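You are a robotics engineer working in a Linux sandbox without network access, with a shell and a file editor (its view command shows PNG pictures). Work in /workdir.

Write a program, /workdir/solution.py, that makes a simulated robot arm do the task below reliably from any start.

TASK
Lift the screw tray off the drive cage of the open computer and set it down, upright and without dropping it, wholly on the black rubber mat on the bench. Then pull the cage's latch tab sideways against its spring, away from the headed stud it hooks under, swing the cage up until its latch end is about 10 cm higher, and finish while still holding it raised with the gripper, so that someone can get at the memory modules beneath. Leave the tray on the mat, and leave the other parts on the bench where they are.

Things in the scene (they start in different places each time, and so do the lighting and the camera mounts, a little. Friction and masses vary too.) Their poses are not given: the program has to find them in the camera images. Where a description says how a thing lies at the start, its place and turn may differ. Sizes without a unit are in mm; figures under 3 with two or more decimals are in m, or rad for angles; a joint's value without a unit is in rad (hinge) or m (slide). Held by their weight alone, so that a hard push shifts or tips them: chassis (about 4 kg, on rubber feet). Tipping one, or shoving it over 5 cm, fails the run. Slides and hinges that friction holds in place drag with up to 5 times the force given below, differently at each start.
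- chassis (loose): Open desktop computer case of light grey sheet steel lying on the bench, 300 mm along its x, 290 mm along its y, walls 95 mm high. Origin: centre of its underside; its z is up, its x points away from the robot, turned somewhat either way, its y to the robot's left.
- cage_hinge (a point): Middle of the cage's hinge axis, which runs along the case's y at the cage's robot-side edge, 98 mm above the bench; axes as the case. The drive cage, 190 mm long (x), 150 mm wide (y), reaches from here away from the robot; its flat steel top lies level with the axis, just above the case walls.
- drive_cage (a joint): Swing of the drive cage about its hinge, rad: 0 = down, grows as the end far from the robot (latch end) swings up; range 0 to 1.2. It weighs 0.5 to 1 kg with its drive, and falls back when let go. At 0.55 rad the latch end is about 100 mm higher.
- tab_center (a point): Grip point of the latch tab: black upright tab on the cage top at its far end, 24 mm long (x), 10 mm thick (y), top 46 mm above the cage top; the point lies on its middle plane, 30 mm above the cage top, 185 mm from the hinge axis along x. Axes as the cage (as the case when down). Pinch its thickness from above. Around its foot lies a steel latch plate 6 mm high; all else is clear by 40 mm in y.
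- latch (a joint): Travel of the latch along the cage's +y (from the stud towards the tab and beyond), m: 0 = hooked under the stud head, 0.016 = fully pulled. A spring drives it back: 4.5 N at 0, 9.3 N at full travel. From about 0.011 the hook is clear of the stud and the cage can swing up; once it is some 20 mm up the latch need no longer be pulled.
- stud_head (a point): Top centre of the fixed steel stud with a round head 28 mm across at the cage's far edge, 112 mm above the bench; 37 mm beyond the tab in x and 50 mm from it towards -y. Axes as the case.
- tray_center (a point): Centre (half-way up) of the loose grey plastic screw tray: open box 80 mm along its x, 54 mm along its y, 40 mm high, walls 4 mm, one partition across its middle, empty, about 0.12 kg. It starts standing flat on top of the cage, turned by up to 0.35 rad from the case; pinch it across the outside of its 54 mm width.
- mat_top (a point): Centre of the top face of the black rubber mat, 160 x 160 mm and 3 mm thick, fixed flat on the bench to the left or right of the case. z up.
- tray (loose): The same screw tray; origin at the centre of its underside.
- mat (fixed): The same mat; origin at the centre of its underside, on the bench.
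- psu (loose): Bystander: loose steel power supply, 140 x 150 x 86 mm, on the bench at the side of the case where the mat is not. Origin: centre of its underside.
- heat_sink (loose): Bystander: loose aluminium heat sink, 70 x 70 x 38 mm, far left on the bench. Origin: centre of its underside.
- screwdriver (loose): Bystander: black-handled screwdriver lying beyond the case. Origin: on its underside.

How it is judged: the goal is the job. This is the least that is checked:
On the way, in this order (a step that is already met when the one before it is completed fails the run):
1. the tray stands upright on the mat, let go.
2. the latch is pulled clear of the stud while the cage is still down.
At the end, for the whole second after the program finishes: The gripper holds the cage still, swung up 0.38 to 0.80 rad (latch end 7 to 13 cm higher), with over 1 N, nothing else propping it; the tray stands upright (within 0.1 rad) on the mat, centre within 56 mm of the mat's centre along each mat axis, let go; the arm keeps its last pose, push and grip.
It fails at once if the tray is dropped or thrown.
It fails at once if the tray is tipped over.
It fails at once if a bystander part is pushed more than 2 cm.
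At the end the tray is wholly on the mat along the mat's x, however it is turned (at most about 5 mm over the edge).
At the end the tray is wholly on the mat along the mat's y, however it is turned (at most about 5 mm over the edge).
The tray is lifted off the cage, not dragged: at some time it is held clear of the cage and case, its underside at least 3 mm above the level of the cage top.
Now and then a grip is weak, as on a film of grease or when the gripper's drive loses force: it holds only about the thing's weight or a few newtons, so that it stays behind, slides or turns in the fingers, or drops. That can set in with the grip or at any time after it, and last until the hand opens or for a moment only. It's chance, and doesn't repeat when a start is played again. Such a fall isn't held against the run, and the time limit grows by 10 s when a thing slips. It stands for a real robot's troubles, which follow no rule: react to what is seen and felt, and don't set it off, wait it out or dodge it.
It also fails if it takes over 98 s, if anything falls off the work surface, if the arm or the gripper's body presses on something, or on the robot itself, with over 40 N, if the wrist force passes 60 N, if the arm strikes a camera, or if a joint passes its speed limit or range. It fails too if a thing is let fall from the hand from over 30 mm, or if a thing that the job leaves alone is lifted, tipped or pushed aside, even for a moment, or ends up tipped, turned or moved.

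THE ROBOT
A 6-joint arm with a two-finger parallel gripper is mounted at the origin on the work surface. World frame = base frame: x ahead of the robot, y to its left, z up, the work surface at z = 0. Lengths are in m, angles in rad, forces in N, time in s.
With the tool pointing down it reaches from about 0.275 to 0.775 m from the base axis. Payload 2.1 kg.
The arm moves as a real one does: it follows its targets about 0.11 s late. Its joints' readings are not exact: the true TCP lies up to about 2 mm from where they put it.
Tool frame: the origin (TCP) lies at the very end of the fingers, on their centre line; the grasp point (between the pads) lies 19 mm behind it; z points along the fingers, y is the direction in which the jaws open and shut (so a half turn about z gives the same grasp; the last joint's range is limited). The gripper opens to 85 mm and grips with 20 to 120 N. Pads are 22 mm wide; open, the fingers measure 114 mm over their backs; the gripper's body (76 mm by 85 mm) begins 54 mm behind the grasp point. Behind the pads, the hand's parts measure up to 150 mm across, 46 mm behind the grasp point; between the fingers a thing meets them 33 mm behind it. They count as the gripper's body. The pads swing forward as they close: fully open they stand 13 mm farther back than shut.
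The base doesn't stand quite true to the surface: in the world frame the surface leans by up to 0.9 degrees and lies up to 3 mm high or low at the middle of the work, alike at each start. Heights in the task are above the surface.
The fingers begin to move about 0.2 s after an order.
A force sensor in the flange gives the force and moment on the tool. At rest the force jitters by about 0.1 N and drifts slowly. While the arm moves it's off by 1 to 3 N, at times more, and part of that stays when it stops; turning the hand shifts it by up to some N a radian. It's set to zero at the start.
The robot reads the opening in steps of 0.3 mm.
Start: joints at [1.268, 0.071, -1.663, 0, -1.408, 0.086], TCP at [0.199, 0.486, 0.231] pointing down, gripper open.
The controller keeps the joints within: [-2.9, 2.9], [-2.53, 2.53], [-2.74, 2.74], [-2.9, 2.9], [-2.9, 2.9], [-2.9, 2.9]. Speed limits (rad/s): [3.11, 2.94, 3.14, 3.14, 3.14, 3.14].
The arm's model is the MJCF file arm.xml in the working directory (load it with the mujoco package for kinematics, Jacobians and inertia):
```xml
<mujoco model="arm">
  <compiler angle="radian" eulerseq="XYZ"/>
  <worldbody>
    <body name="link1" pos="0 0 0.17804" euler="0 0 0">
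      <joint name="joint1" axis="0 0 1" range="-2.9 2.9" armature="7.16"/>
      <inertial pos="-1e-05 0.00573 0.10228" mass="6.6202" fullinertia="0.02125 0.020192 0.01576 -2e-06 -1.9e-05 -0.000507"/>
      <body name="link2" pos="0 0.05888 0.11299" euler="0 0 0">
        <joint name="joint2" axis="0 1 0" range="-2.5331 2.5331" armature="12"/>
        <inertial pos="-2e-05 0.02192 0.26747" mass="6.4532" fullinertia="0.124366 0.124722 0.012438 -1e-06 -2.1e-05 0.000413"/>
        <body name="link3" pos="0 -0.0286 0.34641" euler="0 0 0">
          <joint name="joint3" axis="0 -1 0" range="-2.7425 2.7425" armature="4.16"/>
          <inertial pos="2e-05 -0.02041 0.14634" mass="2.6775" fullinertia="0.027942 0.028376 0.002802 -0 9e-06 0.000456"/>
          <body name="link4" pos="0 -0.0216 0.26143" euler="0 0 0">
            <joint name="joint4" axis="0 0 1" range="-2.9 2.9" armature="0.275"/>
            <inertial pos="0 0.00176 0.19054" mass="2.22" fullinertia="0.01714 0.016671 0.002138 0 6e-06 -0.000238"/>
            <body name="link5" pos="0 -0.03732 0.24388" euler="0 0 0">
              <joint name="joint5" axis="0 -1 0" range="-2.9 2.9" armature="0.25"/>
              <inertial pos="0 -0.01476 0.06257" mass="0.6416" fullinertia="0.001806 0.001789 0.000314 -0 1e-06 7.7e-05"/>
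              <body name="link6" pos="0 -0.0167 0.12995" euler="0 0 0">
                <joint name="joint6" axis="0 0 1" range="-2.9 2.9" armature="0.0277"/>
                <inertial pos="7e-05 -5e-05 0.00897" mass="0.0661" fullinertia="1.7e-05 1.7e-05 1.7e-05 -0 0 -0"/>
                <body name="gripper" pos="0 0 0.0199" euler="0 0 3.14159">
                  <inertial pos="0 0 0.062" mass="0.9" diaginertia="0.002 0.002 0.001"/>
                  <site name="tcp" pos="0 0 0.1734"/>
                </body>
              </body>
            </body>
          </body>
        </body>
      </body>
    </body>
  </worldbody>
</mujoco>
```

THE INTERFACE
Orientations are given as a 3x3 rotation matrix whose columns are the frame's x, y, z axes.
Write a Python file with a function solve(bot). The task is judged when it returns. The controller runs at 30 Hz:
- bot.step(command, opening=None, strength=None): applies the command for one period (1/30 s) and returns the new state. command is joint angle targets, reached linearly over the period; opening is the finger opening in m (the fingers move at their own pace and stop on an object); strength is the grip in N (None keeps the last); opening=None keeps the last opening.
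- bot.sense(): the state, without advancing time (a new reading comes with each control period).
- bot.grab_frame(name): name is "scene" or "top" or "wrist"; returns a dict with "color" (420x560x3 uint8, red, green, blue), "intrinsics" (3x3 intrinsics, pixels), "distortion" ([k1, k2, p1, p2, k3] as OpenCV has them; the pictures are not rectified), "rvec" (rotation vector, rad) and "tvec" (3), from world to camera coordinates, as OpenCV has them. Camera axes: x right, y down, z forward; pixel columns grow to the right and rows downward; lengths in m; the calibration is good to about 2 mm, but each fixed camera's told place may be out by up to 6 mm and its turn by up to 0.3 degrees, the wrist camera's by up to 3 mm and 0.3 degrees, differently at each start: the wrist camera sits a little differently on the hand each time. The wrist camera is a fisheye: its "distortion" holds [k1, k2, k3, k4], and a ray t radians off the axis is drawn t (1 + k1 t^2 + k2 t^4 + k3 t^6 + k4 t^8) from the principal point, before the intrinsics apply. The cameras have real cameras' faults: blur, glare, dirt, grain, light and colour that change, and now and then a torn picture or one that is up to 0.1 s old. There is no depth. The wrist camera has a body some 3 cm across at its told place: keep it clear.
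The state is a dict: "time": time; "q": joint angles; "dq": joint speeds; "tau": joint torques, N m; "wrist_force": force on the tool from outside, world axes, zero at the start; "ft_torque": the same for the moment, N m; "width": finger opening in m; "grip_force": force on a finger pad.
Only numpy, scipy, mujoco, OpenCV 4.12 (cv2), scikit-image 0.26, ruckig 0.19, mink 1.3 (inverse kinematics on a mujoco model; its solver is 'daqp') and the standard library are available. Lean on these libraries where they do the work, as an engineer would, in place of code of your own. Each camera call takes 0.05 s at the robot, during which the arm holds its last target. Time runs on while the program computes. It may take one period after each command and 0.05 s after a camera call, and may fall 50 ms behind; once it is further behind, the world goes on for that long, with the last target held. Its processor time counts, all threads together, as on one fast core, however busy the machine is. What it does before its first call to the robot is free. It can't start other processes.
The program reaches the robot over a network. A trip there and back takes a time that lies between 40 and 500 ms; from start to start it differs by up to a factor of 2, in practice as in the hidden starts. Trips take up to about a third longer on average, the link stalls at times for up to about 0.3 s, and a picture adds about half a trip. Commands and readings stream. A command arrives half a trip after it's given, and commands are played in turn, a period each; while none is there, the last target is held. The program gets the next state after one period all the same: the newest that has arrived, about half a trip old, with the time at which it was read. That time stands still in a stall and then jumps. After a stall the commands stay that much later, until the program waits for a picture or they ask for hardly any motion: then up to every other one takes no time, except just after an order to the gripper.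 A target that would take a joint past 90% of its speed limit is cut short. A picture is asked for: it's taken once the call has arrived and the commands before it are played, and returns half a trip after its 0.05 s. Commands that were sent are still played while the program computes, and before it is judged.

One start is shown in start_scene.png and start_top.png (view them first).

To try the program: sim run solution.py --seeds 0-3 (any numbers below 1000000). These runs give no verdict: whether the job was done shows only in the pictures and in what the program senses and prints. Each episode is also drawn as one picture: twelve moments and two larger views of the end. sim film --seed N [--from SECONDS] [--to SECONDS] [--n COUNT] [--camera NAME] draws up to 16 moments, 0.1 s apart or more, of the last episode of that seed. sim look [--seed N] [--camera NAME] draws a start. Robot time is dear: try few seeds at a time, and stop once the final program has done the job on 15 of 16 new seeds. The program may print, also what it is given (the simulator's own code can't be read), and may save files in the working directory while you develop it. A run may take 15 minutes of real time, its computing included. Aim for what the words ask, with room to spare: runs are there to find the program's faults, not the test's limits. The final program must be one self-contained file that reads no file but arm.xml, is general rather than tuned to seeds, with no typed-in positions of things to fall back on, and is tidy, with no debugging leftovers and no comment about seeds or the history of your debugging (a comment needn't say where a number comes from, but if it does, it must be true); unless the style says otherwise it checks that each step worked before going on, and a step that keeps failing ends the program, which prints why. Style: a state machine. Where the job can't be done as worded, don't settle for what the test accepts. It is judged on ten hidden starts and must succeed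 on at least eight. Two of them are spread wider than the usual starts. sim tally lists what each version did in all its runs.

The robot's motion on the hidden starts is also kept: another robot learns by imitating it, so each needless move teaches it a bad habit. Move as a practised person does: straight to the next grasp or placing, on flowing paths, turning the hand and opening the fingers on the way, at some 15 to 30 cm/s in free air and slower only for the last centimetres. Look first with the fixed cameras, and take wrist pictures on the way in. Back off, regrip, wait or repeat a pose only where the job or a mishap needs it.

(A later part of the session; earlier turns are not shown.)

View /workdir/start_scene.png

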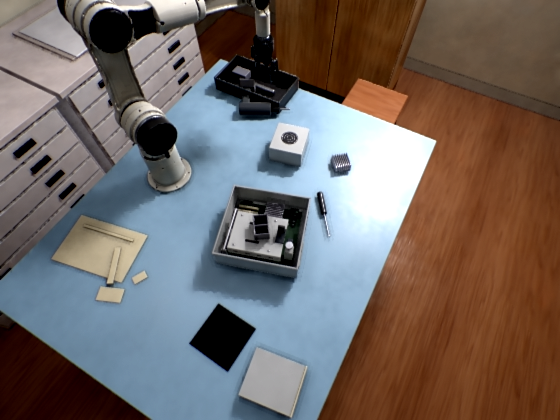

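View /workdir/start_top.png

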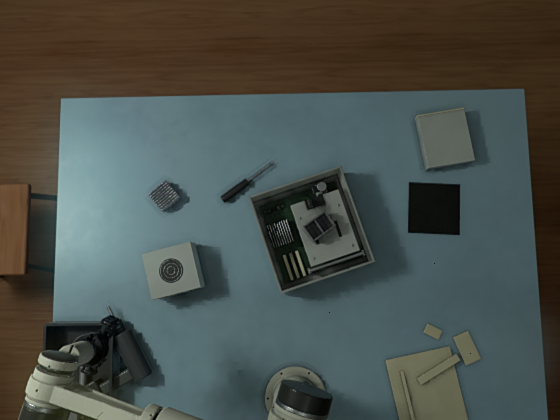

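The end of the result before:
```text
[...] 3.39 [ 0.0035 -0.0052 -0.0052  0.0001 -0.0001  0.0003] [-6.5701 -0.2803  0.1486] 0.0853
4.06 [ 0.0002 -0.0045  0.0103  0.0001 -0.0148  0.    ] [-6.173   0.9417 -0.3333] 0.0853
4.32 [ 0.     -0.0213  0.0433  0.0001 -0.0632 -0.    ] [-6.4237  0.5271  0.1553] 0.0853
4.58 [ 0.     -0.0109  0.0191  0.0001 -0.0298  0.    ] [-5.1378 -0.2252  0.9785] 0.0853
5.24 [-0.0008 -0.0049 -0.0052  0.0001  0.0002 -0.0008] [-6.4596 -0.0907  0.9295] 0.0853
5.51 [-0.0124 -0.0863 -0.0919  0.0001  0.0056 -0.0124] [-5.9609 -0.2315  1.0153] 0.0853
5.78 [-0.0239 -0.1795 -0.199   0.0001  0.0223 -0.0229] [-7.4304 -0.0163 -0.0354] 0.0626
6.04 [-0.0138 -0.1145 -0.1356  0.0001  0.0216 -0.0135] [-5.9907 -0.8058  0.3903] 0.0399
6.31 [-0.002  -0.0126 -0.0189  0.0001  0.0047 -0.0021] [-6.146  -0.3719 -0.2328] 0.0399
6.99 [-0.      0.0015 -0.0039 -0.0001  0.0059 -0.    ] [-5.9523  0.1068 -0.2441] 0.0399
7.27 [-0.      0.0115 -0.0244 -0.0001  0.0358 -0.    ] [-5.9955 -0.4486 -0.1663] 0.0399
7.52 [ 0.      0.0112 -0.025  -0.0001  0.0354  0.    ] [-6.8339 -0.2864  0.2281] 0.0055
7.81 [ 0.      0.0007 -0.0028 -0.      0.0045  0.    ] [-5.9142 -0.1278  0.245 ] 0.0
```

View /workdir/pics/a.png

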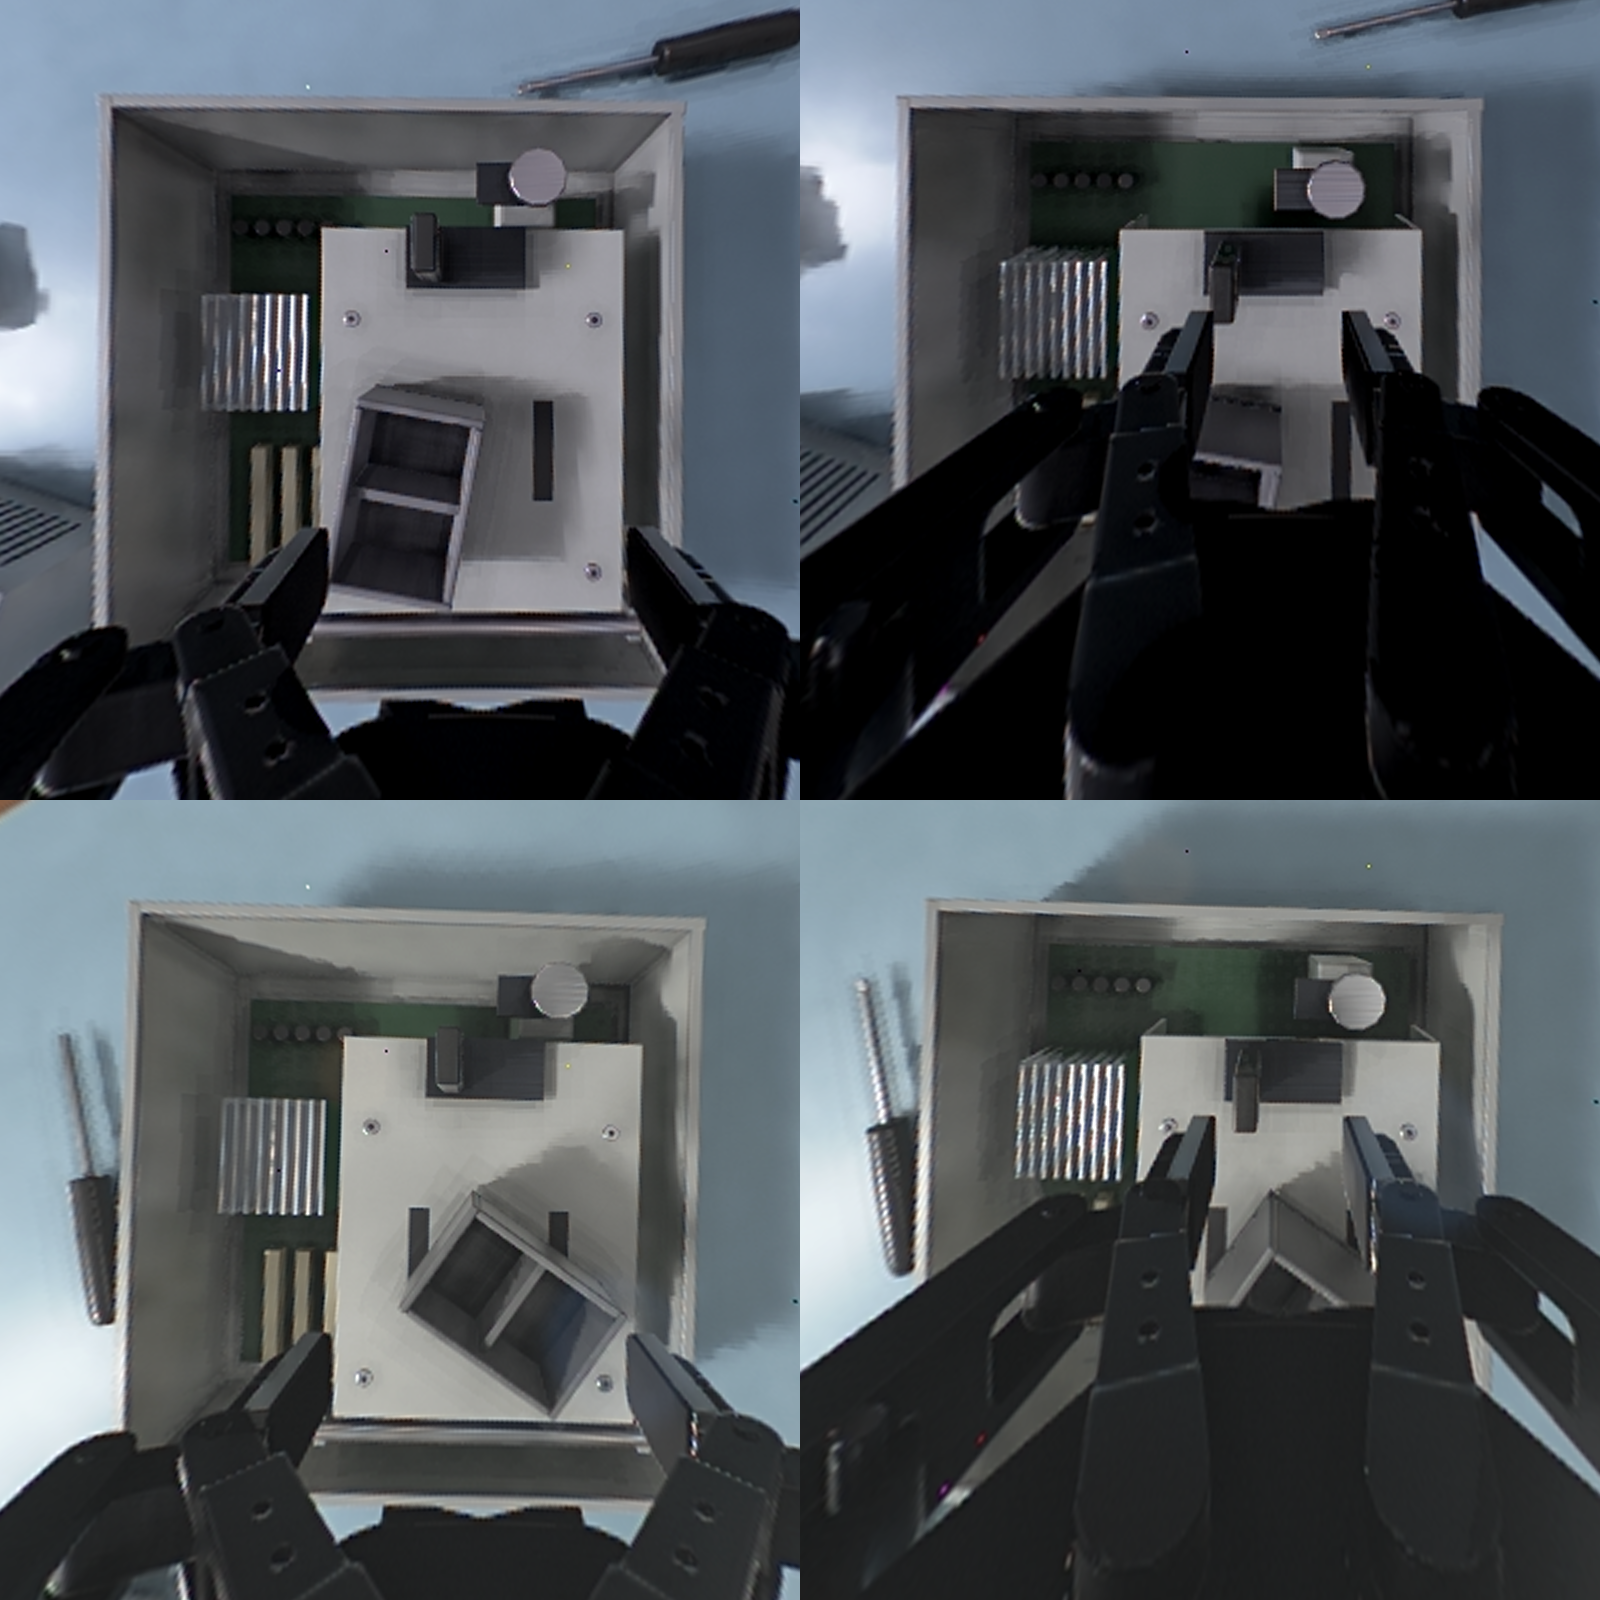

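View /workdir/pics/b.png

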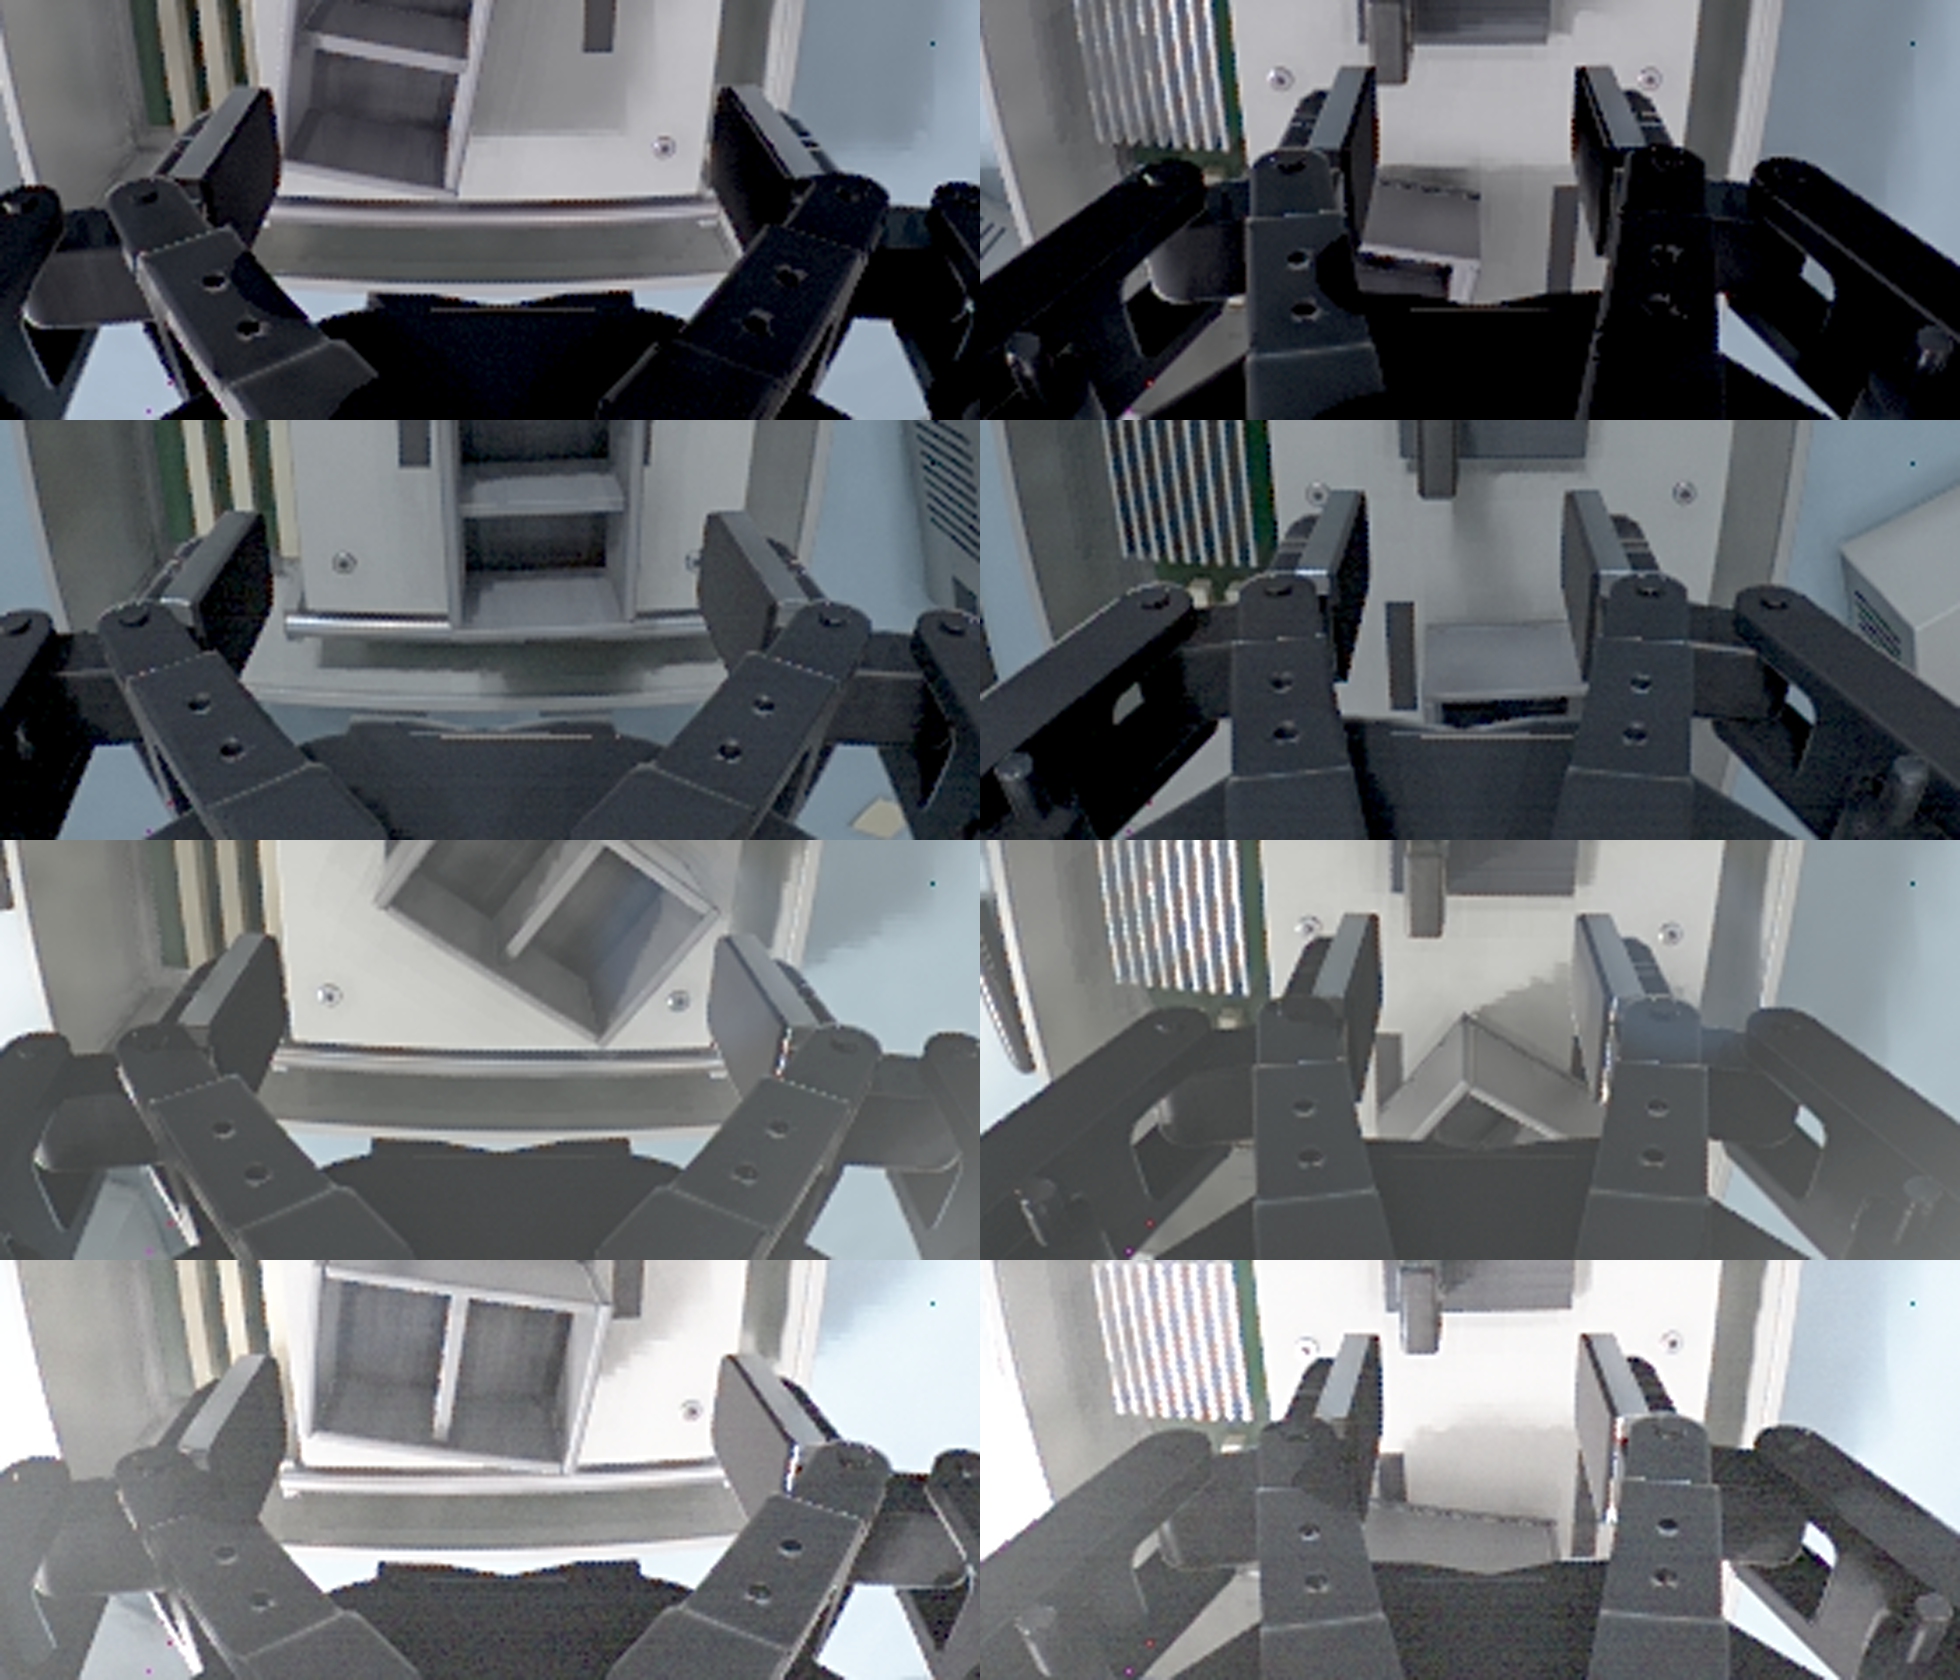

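```bash
cd /workdir; cat > dev/vision.py <<'E'
from dataclasses import dataclass

import cv2
import numpy as np
from scipy.optimize import least_squares
from scipy.spatial.transform import Rotation

# ---------------------------------------------------------------- geometry (m, rad)
# The "hinge frame" has its origin in the middle of the cage's hinge axis and the case's axes.
CAGE_HEIGHT = 0.098
CASE_CENTRE = np.array([0.117, 0.040, 0.0])
CASE_HALF = np.array([0.150, 0.145])
TAB_X, TAB_Y, TAB_HEIGHT = 0.185, 0.019, 0.046
TRAY_LENGTH, TRAY_WIDTH, TRAY_HEIGHT, TRAY_WALL = 0.080, 0.054, 0.040, 0.004
MAT_HALF, MAT_HEIGHT = 0.080, 0.003
UP = np.array([0.0, 0.0, 1.0])


@dataclass
class Pose:
    p: np.ndarray
    R: np.ndarray

    @staticmethod
    def of(p=(0, 0, 0), yaw=0.0, pitch=0.0, roll=0.0):
        return Pose(np.array(p, float), Rotation.from_euler("ZYX", [yaw, pitch, roll]).as_matrix())

    def __call__(self, points):
        return np.asarray(points) @ self.R.T + self.p

    def __matmul__(self, other):
        return Pose(self(other.p), self.R @ other.R)

    def inverse(self):
        return Pose(-self.R.T @ self.p, self.R.T)

    def shifted(self, offset):
        return Pose(self.p + offset, self.R)

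    def nudged(self, d):
        """Moved by d[:3] and turned by the rotation vector d[3:6], both in its own axes."""
        return self @ Pose(d[:3], cv2.Rodrigues(d[3:6])[0])

    @property
    def yaw(self):
        return np.arctan2(self.R[1, 0], self.R[0, 0])


def wrap(angle, period):
    return (angle + period / 2) % period - period / 2


# ---------------------------------------------------------------- edge models
# A model is an array of edge samples, a row each: point (3), direction (3) and polarity
# (+1: brighter on the left of the direction, seen from above; -1: darker; 0: either).
def line(a, b, polarity, step=0.004):
    a, b = np.array(a, float), np.array(b, float)
    length = np.linalg.norm(b - a)
    n = max(2, round(length / step))
    points = a + (np.arange(n)[:, None] + 0.5) / n * (b - a)
    return np.column_stack([points, np.tile((b - a) / length, (n, 1)), np.full(n, polarity)])


def outline(corners, z, polarity, step=0.004):
    return np.vstack([line((*a, z), (*b, z), polarity, step) for a, b in zip(corners, corners[1:])])


def rectangle(centre, half, z, polarity, step=0.004):
    """Polarity +1 is brighter inside."""
    signs = np.array([(-1, -1), (1, -1), (1, 1), (-1, 1), (-1, -1)])
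    return outline(np.array(centre[:2]) + signs * half, z, polarity, step)


def circle(centre, radius, polarity, n=28):
    a = np.linspace(0, 2 * np.pi, n, endpoint=False)
    c, s, zero = np.cos(a), np.sin(a), np.zeros(n)
    return np.column_stack([centre + radius * np.column_stack([c, s, zero]), -s, c, zero, zero + polarity])


def placed(model, pose):
    return np.column_stack([pose(model[:, :3]), model[:, 3:6] @ pose.R.T, model[:, 6]])


CAGE_EDGES = np.vstack([
    outline([(0.012, -0.075), (0.200, -0.075), (0.200, -0.030)], 0, 1),
    outline([(0.200, 0.035), (0.200, 0.075), (0.012, 0.075)], 0, 1),
    outline([(0.198, 0.031), (0.170, 0.031), (0.170, -0.027), (0.198, -0.027)], 0.004, -1, 0.003),  # latch plate
    rectangle((0.089, 0.035), (0.025, 0.005), 0, -1, 0.006),                                       # vent slots
    rectangle((0.089, -0.035), (0.025, 0.005), 0, -1, 0.006)])
CASE_EDGES = np.vstack([
    circle((TAB_X + 0.037, TAB_Y - 0.050, 0.014), 0.014, 1),                                       # stud head
    rectangle(CASE_CENTRE, CASE_HALF - 0.005, -0.003, -1, 0.008)])
TRAY_EDGES = np.vstack(
    [rectangle((0, 0), (TRAY_LENGTH / 2, TRAY_WIDTH / 2), TRAY_HEIGHT, 0, 0.003)]
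    + [rectangle((side * (TRAY_LENGTH - TRAY_WALL) / 4, 0),
                 ((TRAY_LENGTH - 3 * TRAY_WALL) / 4, TRAY_WIDTH / 2 - TRAY_WALL), TRAY_HEIGHT, -1, 0.003)
       for side in (-1, 1)])
MAT_EDGES = rectangle((0, 0), (MAT_HALF, MAT_HALF), 0, -1)


def pad_setback(width):
    """How far the pads' ends stand behind the TCP at this opening."""
    return 0.013 * (width / 0.085) ** 2.6


def pad_edges(width):
    """The pads' ends in the tool frame, dark against whatever lies beyond them."""
    y, z = width / 2, -pad_setback(width)
    return np.vstack([outline([(0.011, y + 0.006), (0.011, y), (-0.009, y)], z, 1, 0.001),
                      outline([(-0.009, -y), (0.011, -y), (0.011, -y - 0.006)], z, 1, 0.001)]) * [1, 1, 1, 1, 1, 1, 1]


class View:
    """A picture and its calibration. For the wrist camera, also the hand's pose and opening."""

    def __init__(self, frame, hand=None, width=None):
        self.K, self.distortion = frame["intrinsics"], np.asarray(frame["distortion"], float)
        self.camera = Pose(np.ravel(frame["tvec"]), cv2.Rodrigues(np.asarray(frame["rvec"], float))[0]).inverse()
        self.hand, self.width = hand, width
        grey = cv2.cvtColor(frame["color"], cv2.COLOR_RGB2GRAY).astype(np.float32)
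        self.grey = cv2.GaussianBlur(grey, (0, 0), 0.7)
        self.level = cv2.GaussianBlur(grey, (0, 0), 5) + 25

    def project(self, points):
        local = self.camera.inverse()(points).reshape(-1, 1, 3)
        project = cv2.projectPoints if self.hand is None else cv2.fisheye.projectPoints
        pixels = project(local, np.zeros(3), np.zeros(3), self.K, self.distortion)[0]
        return pixels.reshape(np.shape(points)[:-1] + (2,))

    def visible(self, pixels):
        """Which pixels lie in the picture and are not covered by the gripper."""
        u, v = pixels[..., 0], pixels[..., 1]
        rows, columns = self.grey.shape
        inside = (u > 3) & (u < columns - 4) & (v > 3) & (v < rows - 4)
        if self.hand is None:
            return inside
        y, z = self.width / 2, -pad_setback(self.width)
        a, b, palm = self.project(self.hand([(0.011, y, z), (0.011, -y, z), (0, 0, -0.058)]))
        between = (u > min(a[0], b[0]) + 5) & (u < max(a[0], b[0]) - 5) & (v < palm[1] - 4)
        return inside & (between | (v < a[1] - 4))

    @staticmethod
    def sample(image, pixels):
        return cv2.remap(image, pixels.astype(np.float32), None, cv2.INTER_LINEAR, borderMode=cv2.BORDER_REPLICATE)

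    def search(self, model, centre, radius, yaws, cell, allowed=None):
        """Best level pose of a flat model within radius of centre, and its score (at most 1).

        The picture is rectified to the model's plane and its gradient directions are
        correlated with the model's at every turn."""
        k = int(np.linalg.norm(model[:, :2], axis=1).max() / cell) + 2
        n = int(radius / cell)
        ticks = np.arange(-n - k, n + k + 1) * cell
        x, y = np.meshgrid(ticks, ticks, indexing="ij")
        pixels = self.project(np.dstack([x, y, np.full_like(x, np.median(model[:, 2]))]) + centre)
        flat = self.sample(self.grey, pixels)
        gx, gy = cv2.Sobel(flat, -1, 0, 1) / 8, cv2.Sobel(flat, -1, 1, 0) / 8
        size = np.hypot(gx, gy) + 1e-6
        strength = self.visible(pixels) * size / (size + 0.025 * self.sample(self.level, pixels))
        c, s = gx / size, gy / size
        field = (np.dstack([c, s, c * c - s * s, 2 * c * s]) * strength[..., None]).astype(np.float32)
        places = np.dstack([x, y, 0 * x])[k:-k, k:-k] + centre
        penalty = 0 if allowed is None else ~allowed(places)
        best = (None, -np.inf)
        for yaw in yaws:
            turned = placed(model, Pose.of(yaw=yaw))
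            c, s, sign = -turned[:, 4], turned[:, 3], turned[:, 6]
            kernel = np.zeros((2 * k + 1, 2 * k + 1, 4), np.float32)
            cells = tuple(np.rint(turned[:, :2] / cell).astype(int).T + k)
            either = sign == 0
            np.add.at(kernel, cells, np.column_stack([c * sign, s * sign, (c * c - s * s) * either, 2 * c * s * either]))
            scores = cv2.matchTemplate(field, kernel, cv2.TM_CCORR) / len(model) - penalty
            at = np.unravel_index(scores.argmax(), scores.shape)
            if scores[at] > best[1]:
                best = (Pose.of(places[at], yaw), float(scores[at]))
        return best

    def match(self, edges, reach, masked):
        """For each edge sample: the picture's edge across it, the direction across, and whether one was found."""
        pixels = self.project(edges[:, :3])
        along = self.project(edges[:, :3] + 1e-4 * edges[:, 3:6]) - pixels
        across = along[:, ::-1] * [1, -1] / np.linalg.norm(along, axis=1)[:, None]
        offsets = np.arange(-reach - 1, reach + 1.01, 0.5)
        profile = self.sample(self.grey, pixels[:, None] + offsets[:, None] * across[:, None])
        slope = (profile[:, 2:] - profile[:, :-2]) / self.sample(self.level, pixels[:, None])
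        slope = np.where(edges[:, 6:] == 0, np.abs(slope), slope * edges[:, 6:])
        before, middle, after = slope[:, :-2], slope[:, 1:-1], slope[:, 2:]
        offsets = offsets[2:-2]
        merit = middle * ((middle >= before) & (middle > after)) * (1 - 0.5 * (offsets / reach) ** 2)
        at = np.arange(len(edges)), merit.argmax(axis=1)
        fine = 0.25 * (before[at] - after[at]) / np.minimum(before[at] - 2 * middle[at] + after[at], -1e-9)
        shift = offsets[at[1]] + np.clip(fine, -0.5, 0.5)
        seen = self.visible(pixels) if masked else np.ones(len(edges), bool)
        return pixels + shift[:, None] * across, across, seen & (merit[at] > 0.02), seen

    def fit(self, edges_at, spread, reaches=(5, 3, 2), masked=True):
        """Parameters d (prior: 0 +- spread) that lay edges_at(d) on the picture's edges,
        and the share of the visible edge samples that then lie on one."""
        spread = np.array(spread, float)
        d = np.zeros(len(spread))
        for reach in reaches:
            targets, across, found, _ = self.match(edges_at(d), reach, masked)
            if found.sum() < 12:
                return d, 0.0
            targets, across = targets[found], across[found]
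            miss = lambda e: ((self.project(edges_at(e)[found, :3]) - targets) * across).sum(axis=1)
            base = miss(d)
            slopes = np.column_stack([(miss(d + 0.01 * step) - base) / 0.01 for step in np.diag(spread)])
            start = d / spread
            both = np.vstack([slopes, np.eye(len(d))])
            offset = np.r_[base - slopes @ start, np.zeros(len(d))]
            d = spread * least_squares(lambda e: both @ e + offset, start, lambda e: both, loss="cauchy",
                                       f_scale=reach / 4, xtol=1e-3, ftol=1e-3).x
        edges = edges_at(d)
        targets, _, found, seen = self.match(edges, 2, masked)
        close = np.linalg.norm(targets - self.project(edges[:, :3]), axis=1) < 1
        return d, (found & close).sum() / max(seen.sum(), 30)

    def refine(self, model, pose, spread, reaches=(5, 3, 2)):
        d, support = self.fit(lambda d: placed(model, pose.nudged(d)), spread, reaches)
        return pose.nudged(d), support
E
cat > dev/t1.py <<'E'
from common import *
from vision import *
import time,sys
def draw(img,v,edges,col,sc,org=(0,0)):
    px=v.project(edges[:,:3]);ok=v.visible(px)
    for p,o in zip(px,ok): cv2.circle(img,tuple(np.rint(((p-org+.5)*sc-.5)*8).astype(int)),7,col if o else (90,90,255),-1,cv2.LINE_AA,3)
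if __name__=='__main__':
  L=[]
  for i in range(12):
   for k in (0,1):
    f=cap(i)['f'][k][1];t=time.process_time();v=View(f)
    M=np.vstack([CAGE_EDGES,CASE_EDGES]);off=Pose.of(-CASE_CENTRE)
    c,s=v.search(placed(M,off),np.array([.55,0,.098]),.25,np.arange(-1.2,1.21,.04),.004)
    h,su=v.refine(M,c@off,[.01,.01,.001,.002,.002,.05],(3,2))
    t1=time.process_time()
    tr,s2=v.search(TRAY_EDGES,h([.09,0,0]),.06,np.arange(0,np.pi,.1),.002)
    t2=time.process_time()
    m,s3=v.search(MAT_EDGES,np.array([.5,0,.003]),.55,np.arange(0,np.pi/2,.07),.005,lambda P:np.linalg.norm(P-c.p,axis=-1)>.22)
    m,su3=v.refine(MAT_EDGES,m,[.01,.01,.001,.002,.002,.05],(3,2))
    l=h.inverse()@tr
    print(i,k,'case',h.p,'%.3f %.2f %.2f'%(h.yaw,s,su),'tray',l.p[:2],'%.2f %.2f'%(wrap(l.yaw,np.pi),s2),'mat',m.p[:2],(h.inverse()(m.p)-CASE_CENTRE)[:2],'%.2f %.2f'%(s3,su3),'t %.2f %.2f %.2f'%(t1-t,t2-t1,time.process_time()-t2))
    if k==0:
      o=v.project(c.p).round()-70;im=cv2.resize(f['color'][int(o[1]):int(o[1])+140,int(o[0]):int(o[0])+140],None,fx=3.5,fy=3.5,interpolation=cv2.INTER_CUBIC)
      draw(im,v,placed(M,h),(255,0,0),3.5,o);draw(im,v,placed(TRAY_EDGES,tr),(0,255,0),3.5,o);L.append(im)
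  cv2.imwrite('pics/a.png',grid(L,4)[...,::-1])
E
OMP_NUM_THREADS=1 python dev/t1.py
```

View /workdir/pics/a.png

```text
0 0 case [ 0.4568 -0.0119  0.1071] -0.529 0.73 0.89 tray [0.0655 0.0181] 1.43 0.61 mat [ 0.579  -0.3775] [ 0.1731 -0.2938] 0.91 1.00 t 0.54 0.09 0.27
0 1 case [ 0.4495 -0.0147  0.1106] -0.530 0.82 0.90 tray [0.0682 0.0174] 1.43 0.70 mat [ 0.5702 -0.3784] [ 0.1711 -0.2928] 0.93 1.00 t 0.51 0.09 0.26
1 0 case [ 0.4094 -0.1103  0.0978] 0.106 0.79 0.95 tray [ 0.0677 -0.0017] -0.01 0.66 mat [0.3751 0.2716] [-0.1107  0.3434] 0.93 1.00 t 0.56 0.09 0.25
1 1 case [ 0.4159 -0.1207  0.0977] 0.109 0.74 0.91 tray [ 0.0715 -0.004 ] -0.01 0.59 mat [0.3813 0.2618] [-0.1097  0.3433] 0.92 1.00 t 0.49 0.09 0.25
2 0 case [ 0.4469 -0.0375  0.1085] -0.611 0.72 0.82 tray [ 0.0797 -0.0097] 1.01 0.61 mat [ 0.4245 -0.4458] [ 0.0989 -0.3872] 0.93 1.00 t 0.48 0.09 0.25
2 1 case [ 0.4387 -0.0352  0.1038] -0.607 0.83 0.94 tray [ 0.0841 -0.009 ] 1.01 0.70 mat [ 0.4142 -0.4399] [ 0.0938 -0.3865] 0.94 1.00 t 0.48 0.09 0.25
3 0 case [0.4344 0.0063 0.1039] -0.090 0.75 0.89 tray [0.0795 0.0272] -0.15 0.70 mat [ 0.5127 -0.3985] [-0.0024 -0.4361] 0.93 1.00 t 0.48 0.09 0.24
3 1 case [0.4335 0.0105 0.098 ] -0.084 0.75 0.88 tray [0.0818 0.0254] -0.16 0.66 mat [ 0.5116 -0.3921] [-0.0055 -0.4347] 0.94 1.00 t 0.46 0.09 0.24
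4 0 case [ 0.465  -0.1094  0.0949] -0.289 0.80 0.94 tray [ 0.11   -0.0253] 1.49 0.68 mat [ 0.4472 -0.4027] [-0.0505 -0.3261] 0.92 1.00 t 0.47 0.09 0.24
4 1 case [ 0.4643 -0.1124  0.101 ] -0.282 0.80 0.89 tray [ 0.106  -0.0266] 1.48 0.65 mat [ 0.4492 -0.4045] [-0.0501 -0.3247] 0.94 1.00 t 0.46 0.09 0.25
5 0 case [0.4637 0.0573 0.098 ] 0.075 0.79 0.94 tray [ 0.0974 -0.0086] 0.43 0.63 mat [0.3939 0.3945] [-0.1614  0.3014] 0.93 1.00 t 0.48 0.09 0.25
5 1 case [0.4647 0.0545 0.1111] 0.084 0.76 0.89 tray [ 0.0991 -0.0108] 0.42 0.68 mat [0.3875 0.401 ] [-0.1647  0.3118] 0.92 1.00 t 0.46 0.09 0.24
6 0 case [ 0.4207 -0.073   0.0982] -0.185 0.70 0.82 tray [ 0.0923 -0.0016] -0.76 0.54 mat [ 0.3305 -0.2802] [-0.1675 -0.2602] 0.92 0.99 t 0.46 0.09 0.30
6 1 case [ 0.4205 -0.0654  0.0981] -0.180 0.85 0.91 tray [ 0.095  -0.0052] -0.86 0.68 mat [ 0.3375 -0.2764] [-0.158  -0.2645] 0.93 1.00 t 0.47 0.09 0.32
7 0 case [0.4437 0.0808 0.1069] -0.093 0.71 0.90 tray [ 0.1123 -0.024 ] 0.29 0.67 mat [ 0.5541 -0.3045] [ 0.0287 -0.4133] 0.92 1.00 t 0.52 0.09 0.25
7 1 case [0.4493 0.0819 0.0924] -0.090 0.71 0.89 tray [ 0.1142 -0.0239] 0.29 0.66 mat [ 0.5592 -0.3036] [ 0.0271 -0.4141] 0.93 1.00 t 0.50 0.09 0.27
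8 0 case [ 0.4091 -0.0088  0.1048] -0.610 0.73 0.86 tray [ 0.0626 -0.0167] -1.43 0.67 mat [0.4097 0.3275] [-0.3092  0.236 ] 0.91 1.00 t 0.51 0.09 0.27
8 1 case [ 0.4064 -0.006   0.105 ] -0.612 0.84 0.93 tray [ 0.0671 -0.0161] -1.43 0.68 mat [0.4064 0.335 ] [-0.3128  0.2391] 0.90 1.00 t 0.52 0.09 0.27
9 0 case [ 0.4977 -0.0789  0.0982] -0.355 0.80 0.90 tray [0.0901 0.0171] -0.69 0.65 mat [ 0.3709 -0.362 ] [-0.1375 -0.3495] 0.90 1.00 t 0.66 0.12 0.34
9 1 case [ 0.4876 -0.077   0.1037] -0.352 0.84 0.92 tray [0.0964 0.0173] -0.69 0.69 mat [ 0.3627 -0.3597] [-0.1369 -0.3485] 0.93 1.00 t 0.60 0.09 0.25
10 0 case [0.4409 0.0548 0.1047] -0.220 0.70 0.88 tray [ 0.0627 -0.0061] -1.12 0.70 mat [0.3564 0.378 ] [-0.27   0.257] 0.91 1.00 t 0.64 0.10 0.33
10 1 case [0.4441 0.0605 0.0981] -0.217 0.83 0.94 tray [ 0.065  -0.0075] -1.12 0.65 mat [0.359  0.3839] [-0.2695  0.2558] 0.85 0.96 t 0.59 0.09 0.34
11 0 case [0.3696 0.0732 0.1037] -0.326 0.77 0.96 tray [ 0.0951 -0.0025] -0.12 0.64 mat [0.4923 0.3841] [-0.1002  0.2938] 0.85 1.00 t 0.69 0.13 0.37
11 1 case [0.3709 0.0708 0.0983] -0.320 0.82 0.92 tray [ 0.0995 -0.0032] -0.12 0.70 mat [0.4933 0.3815] [-0.0986  0.2933] 0.88 0.93 t 0.56 0.10 0.31
```

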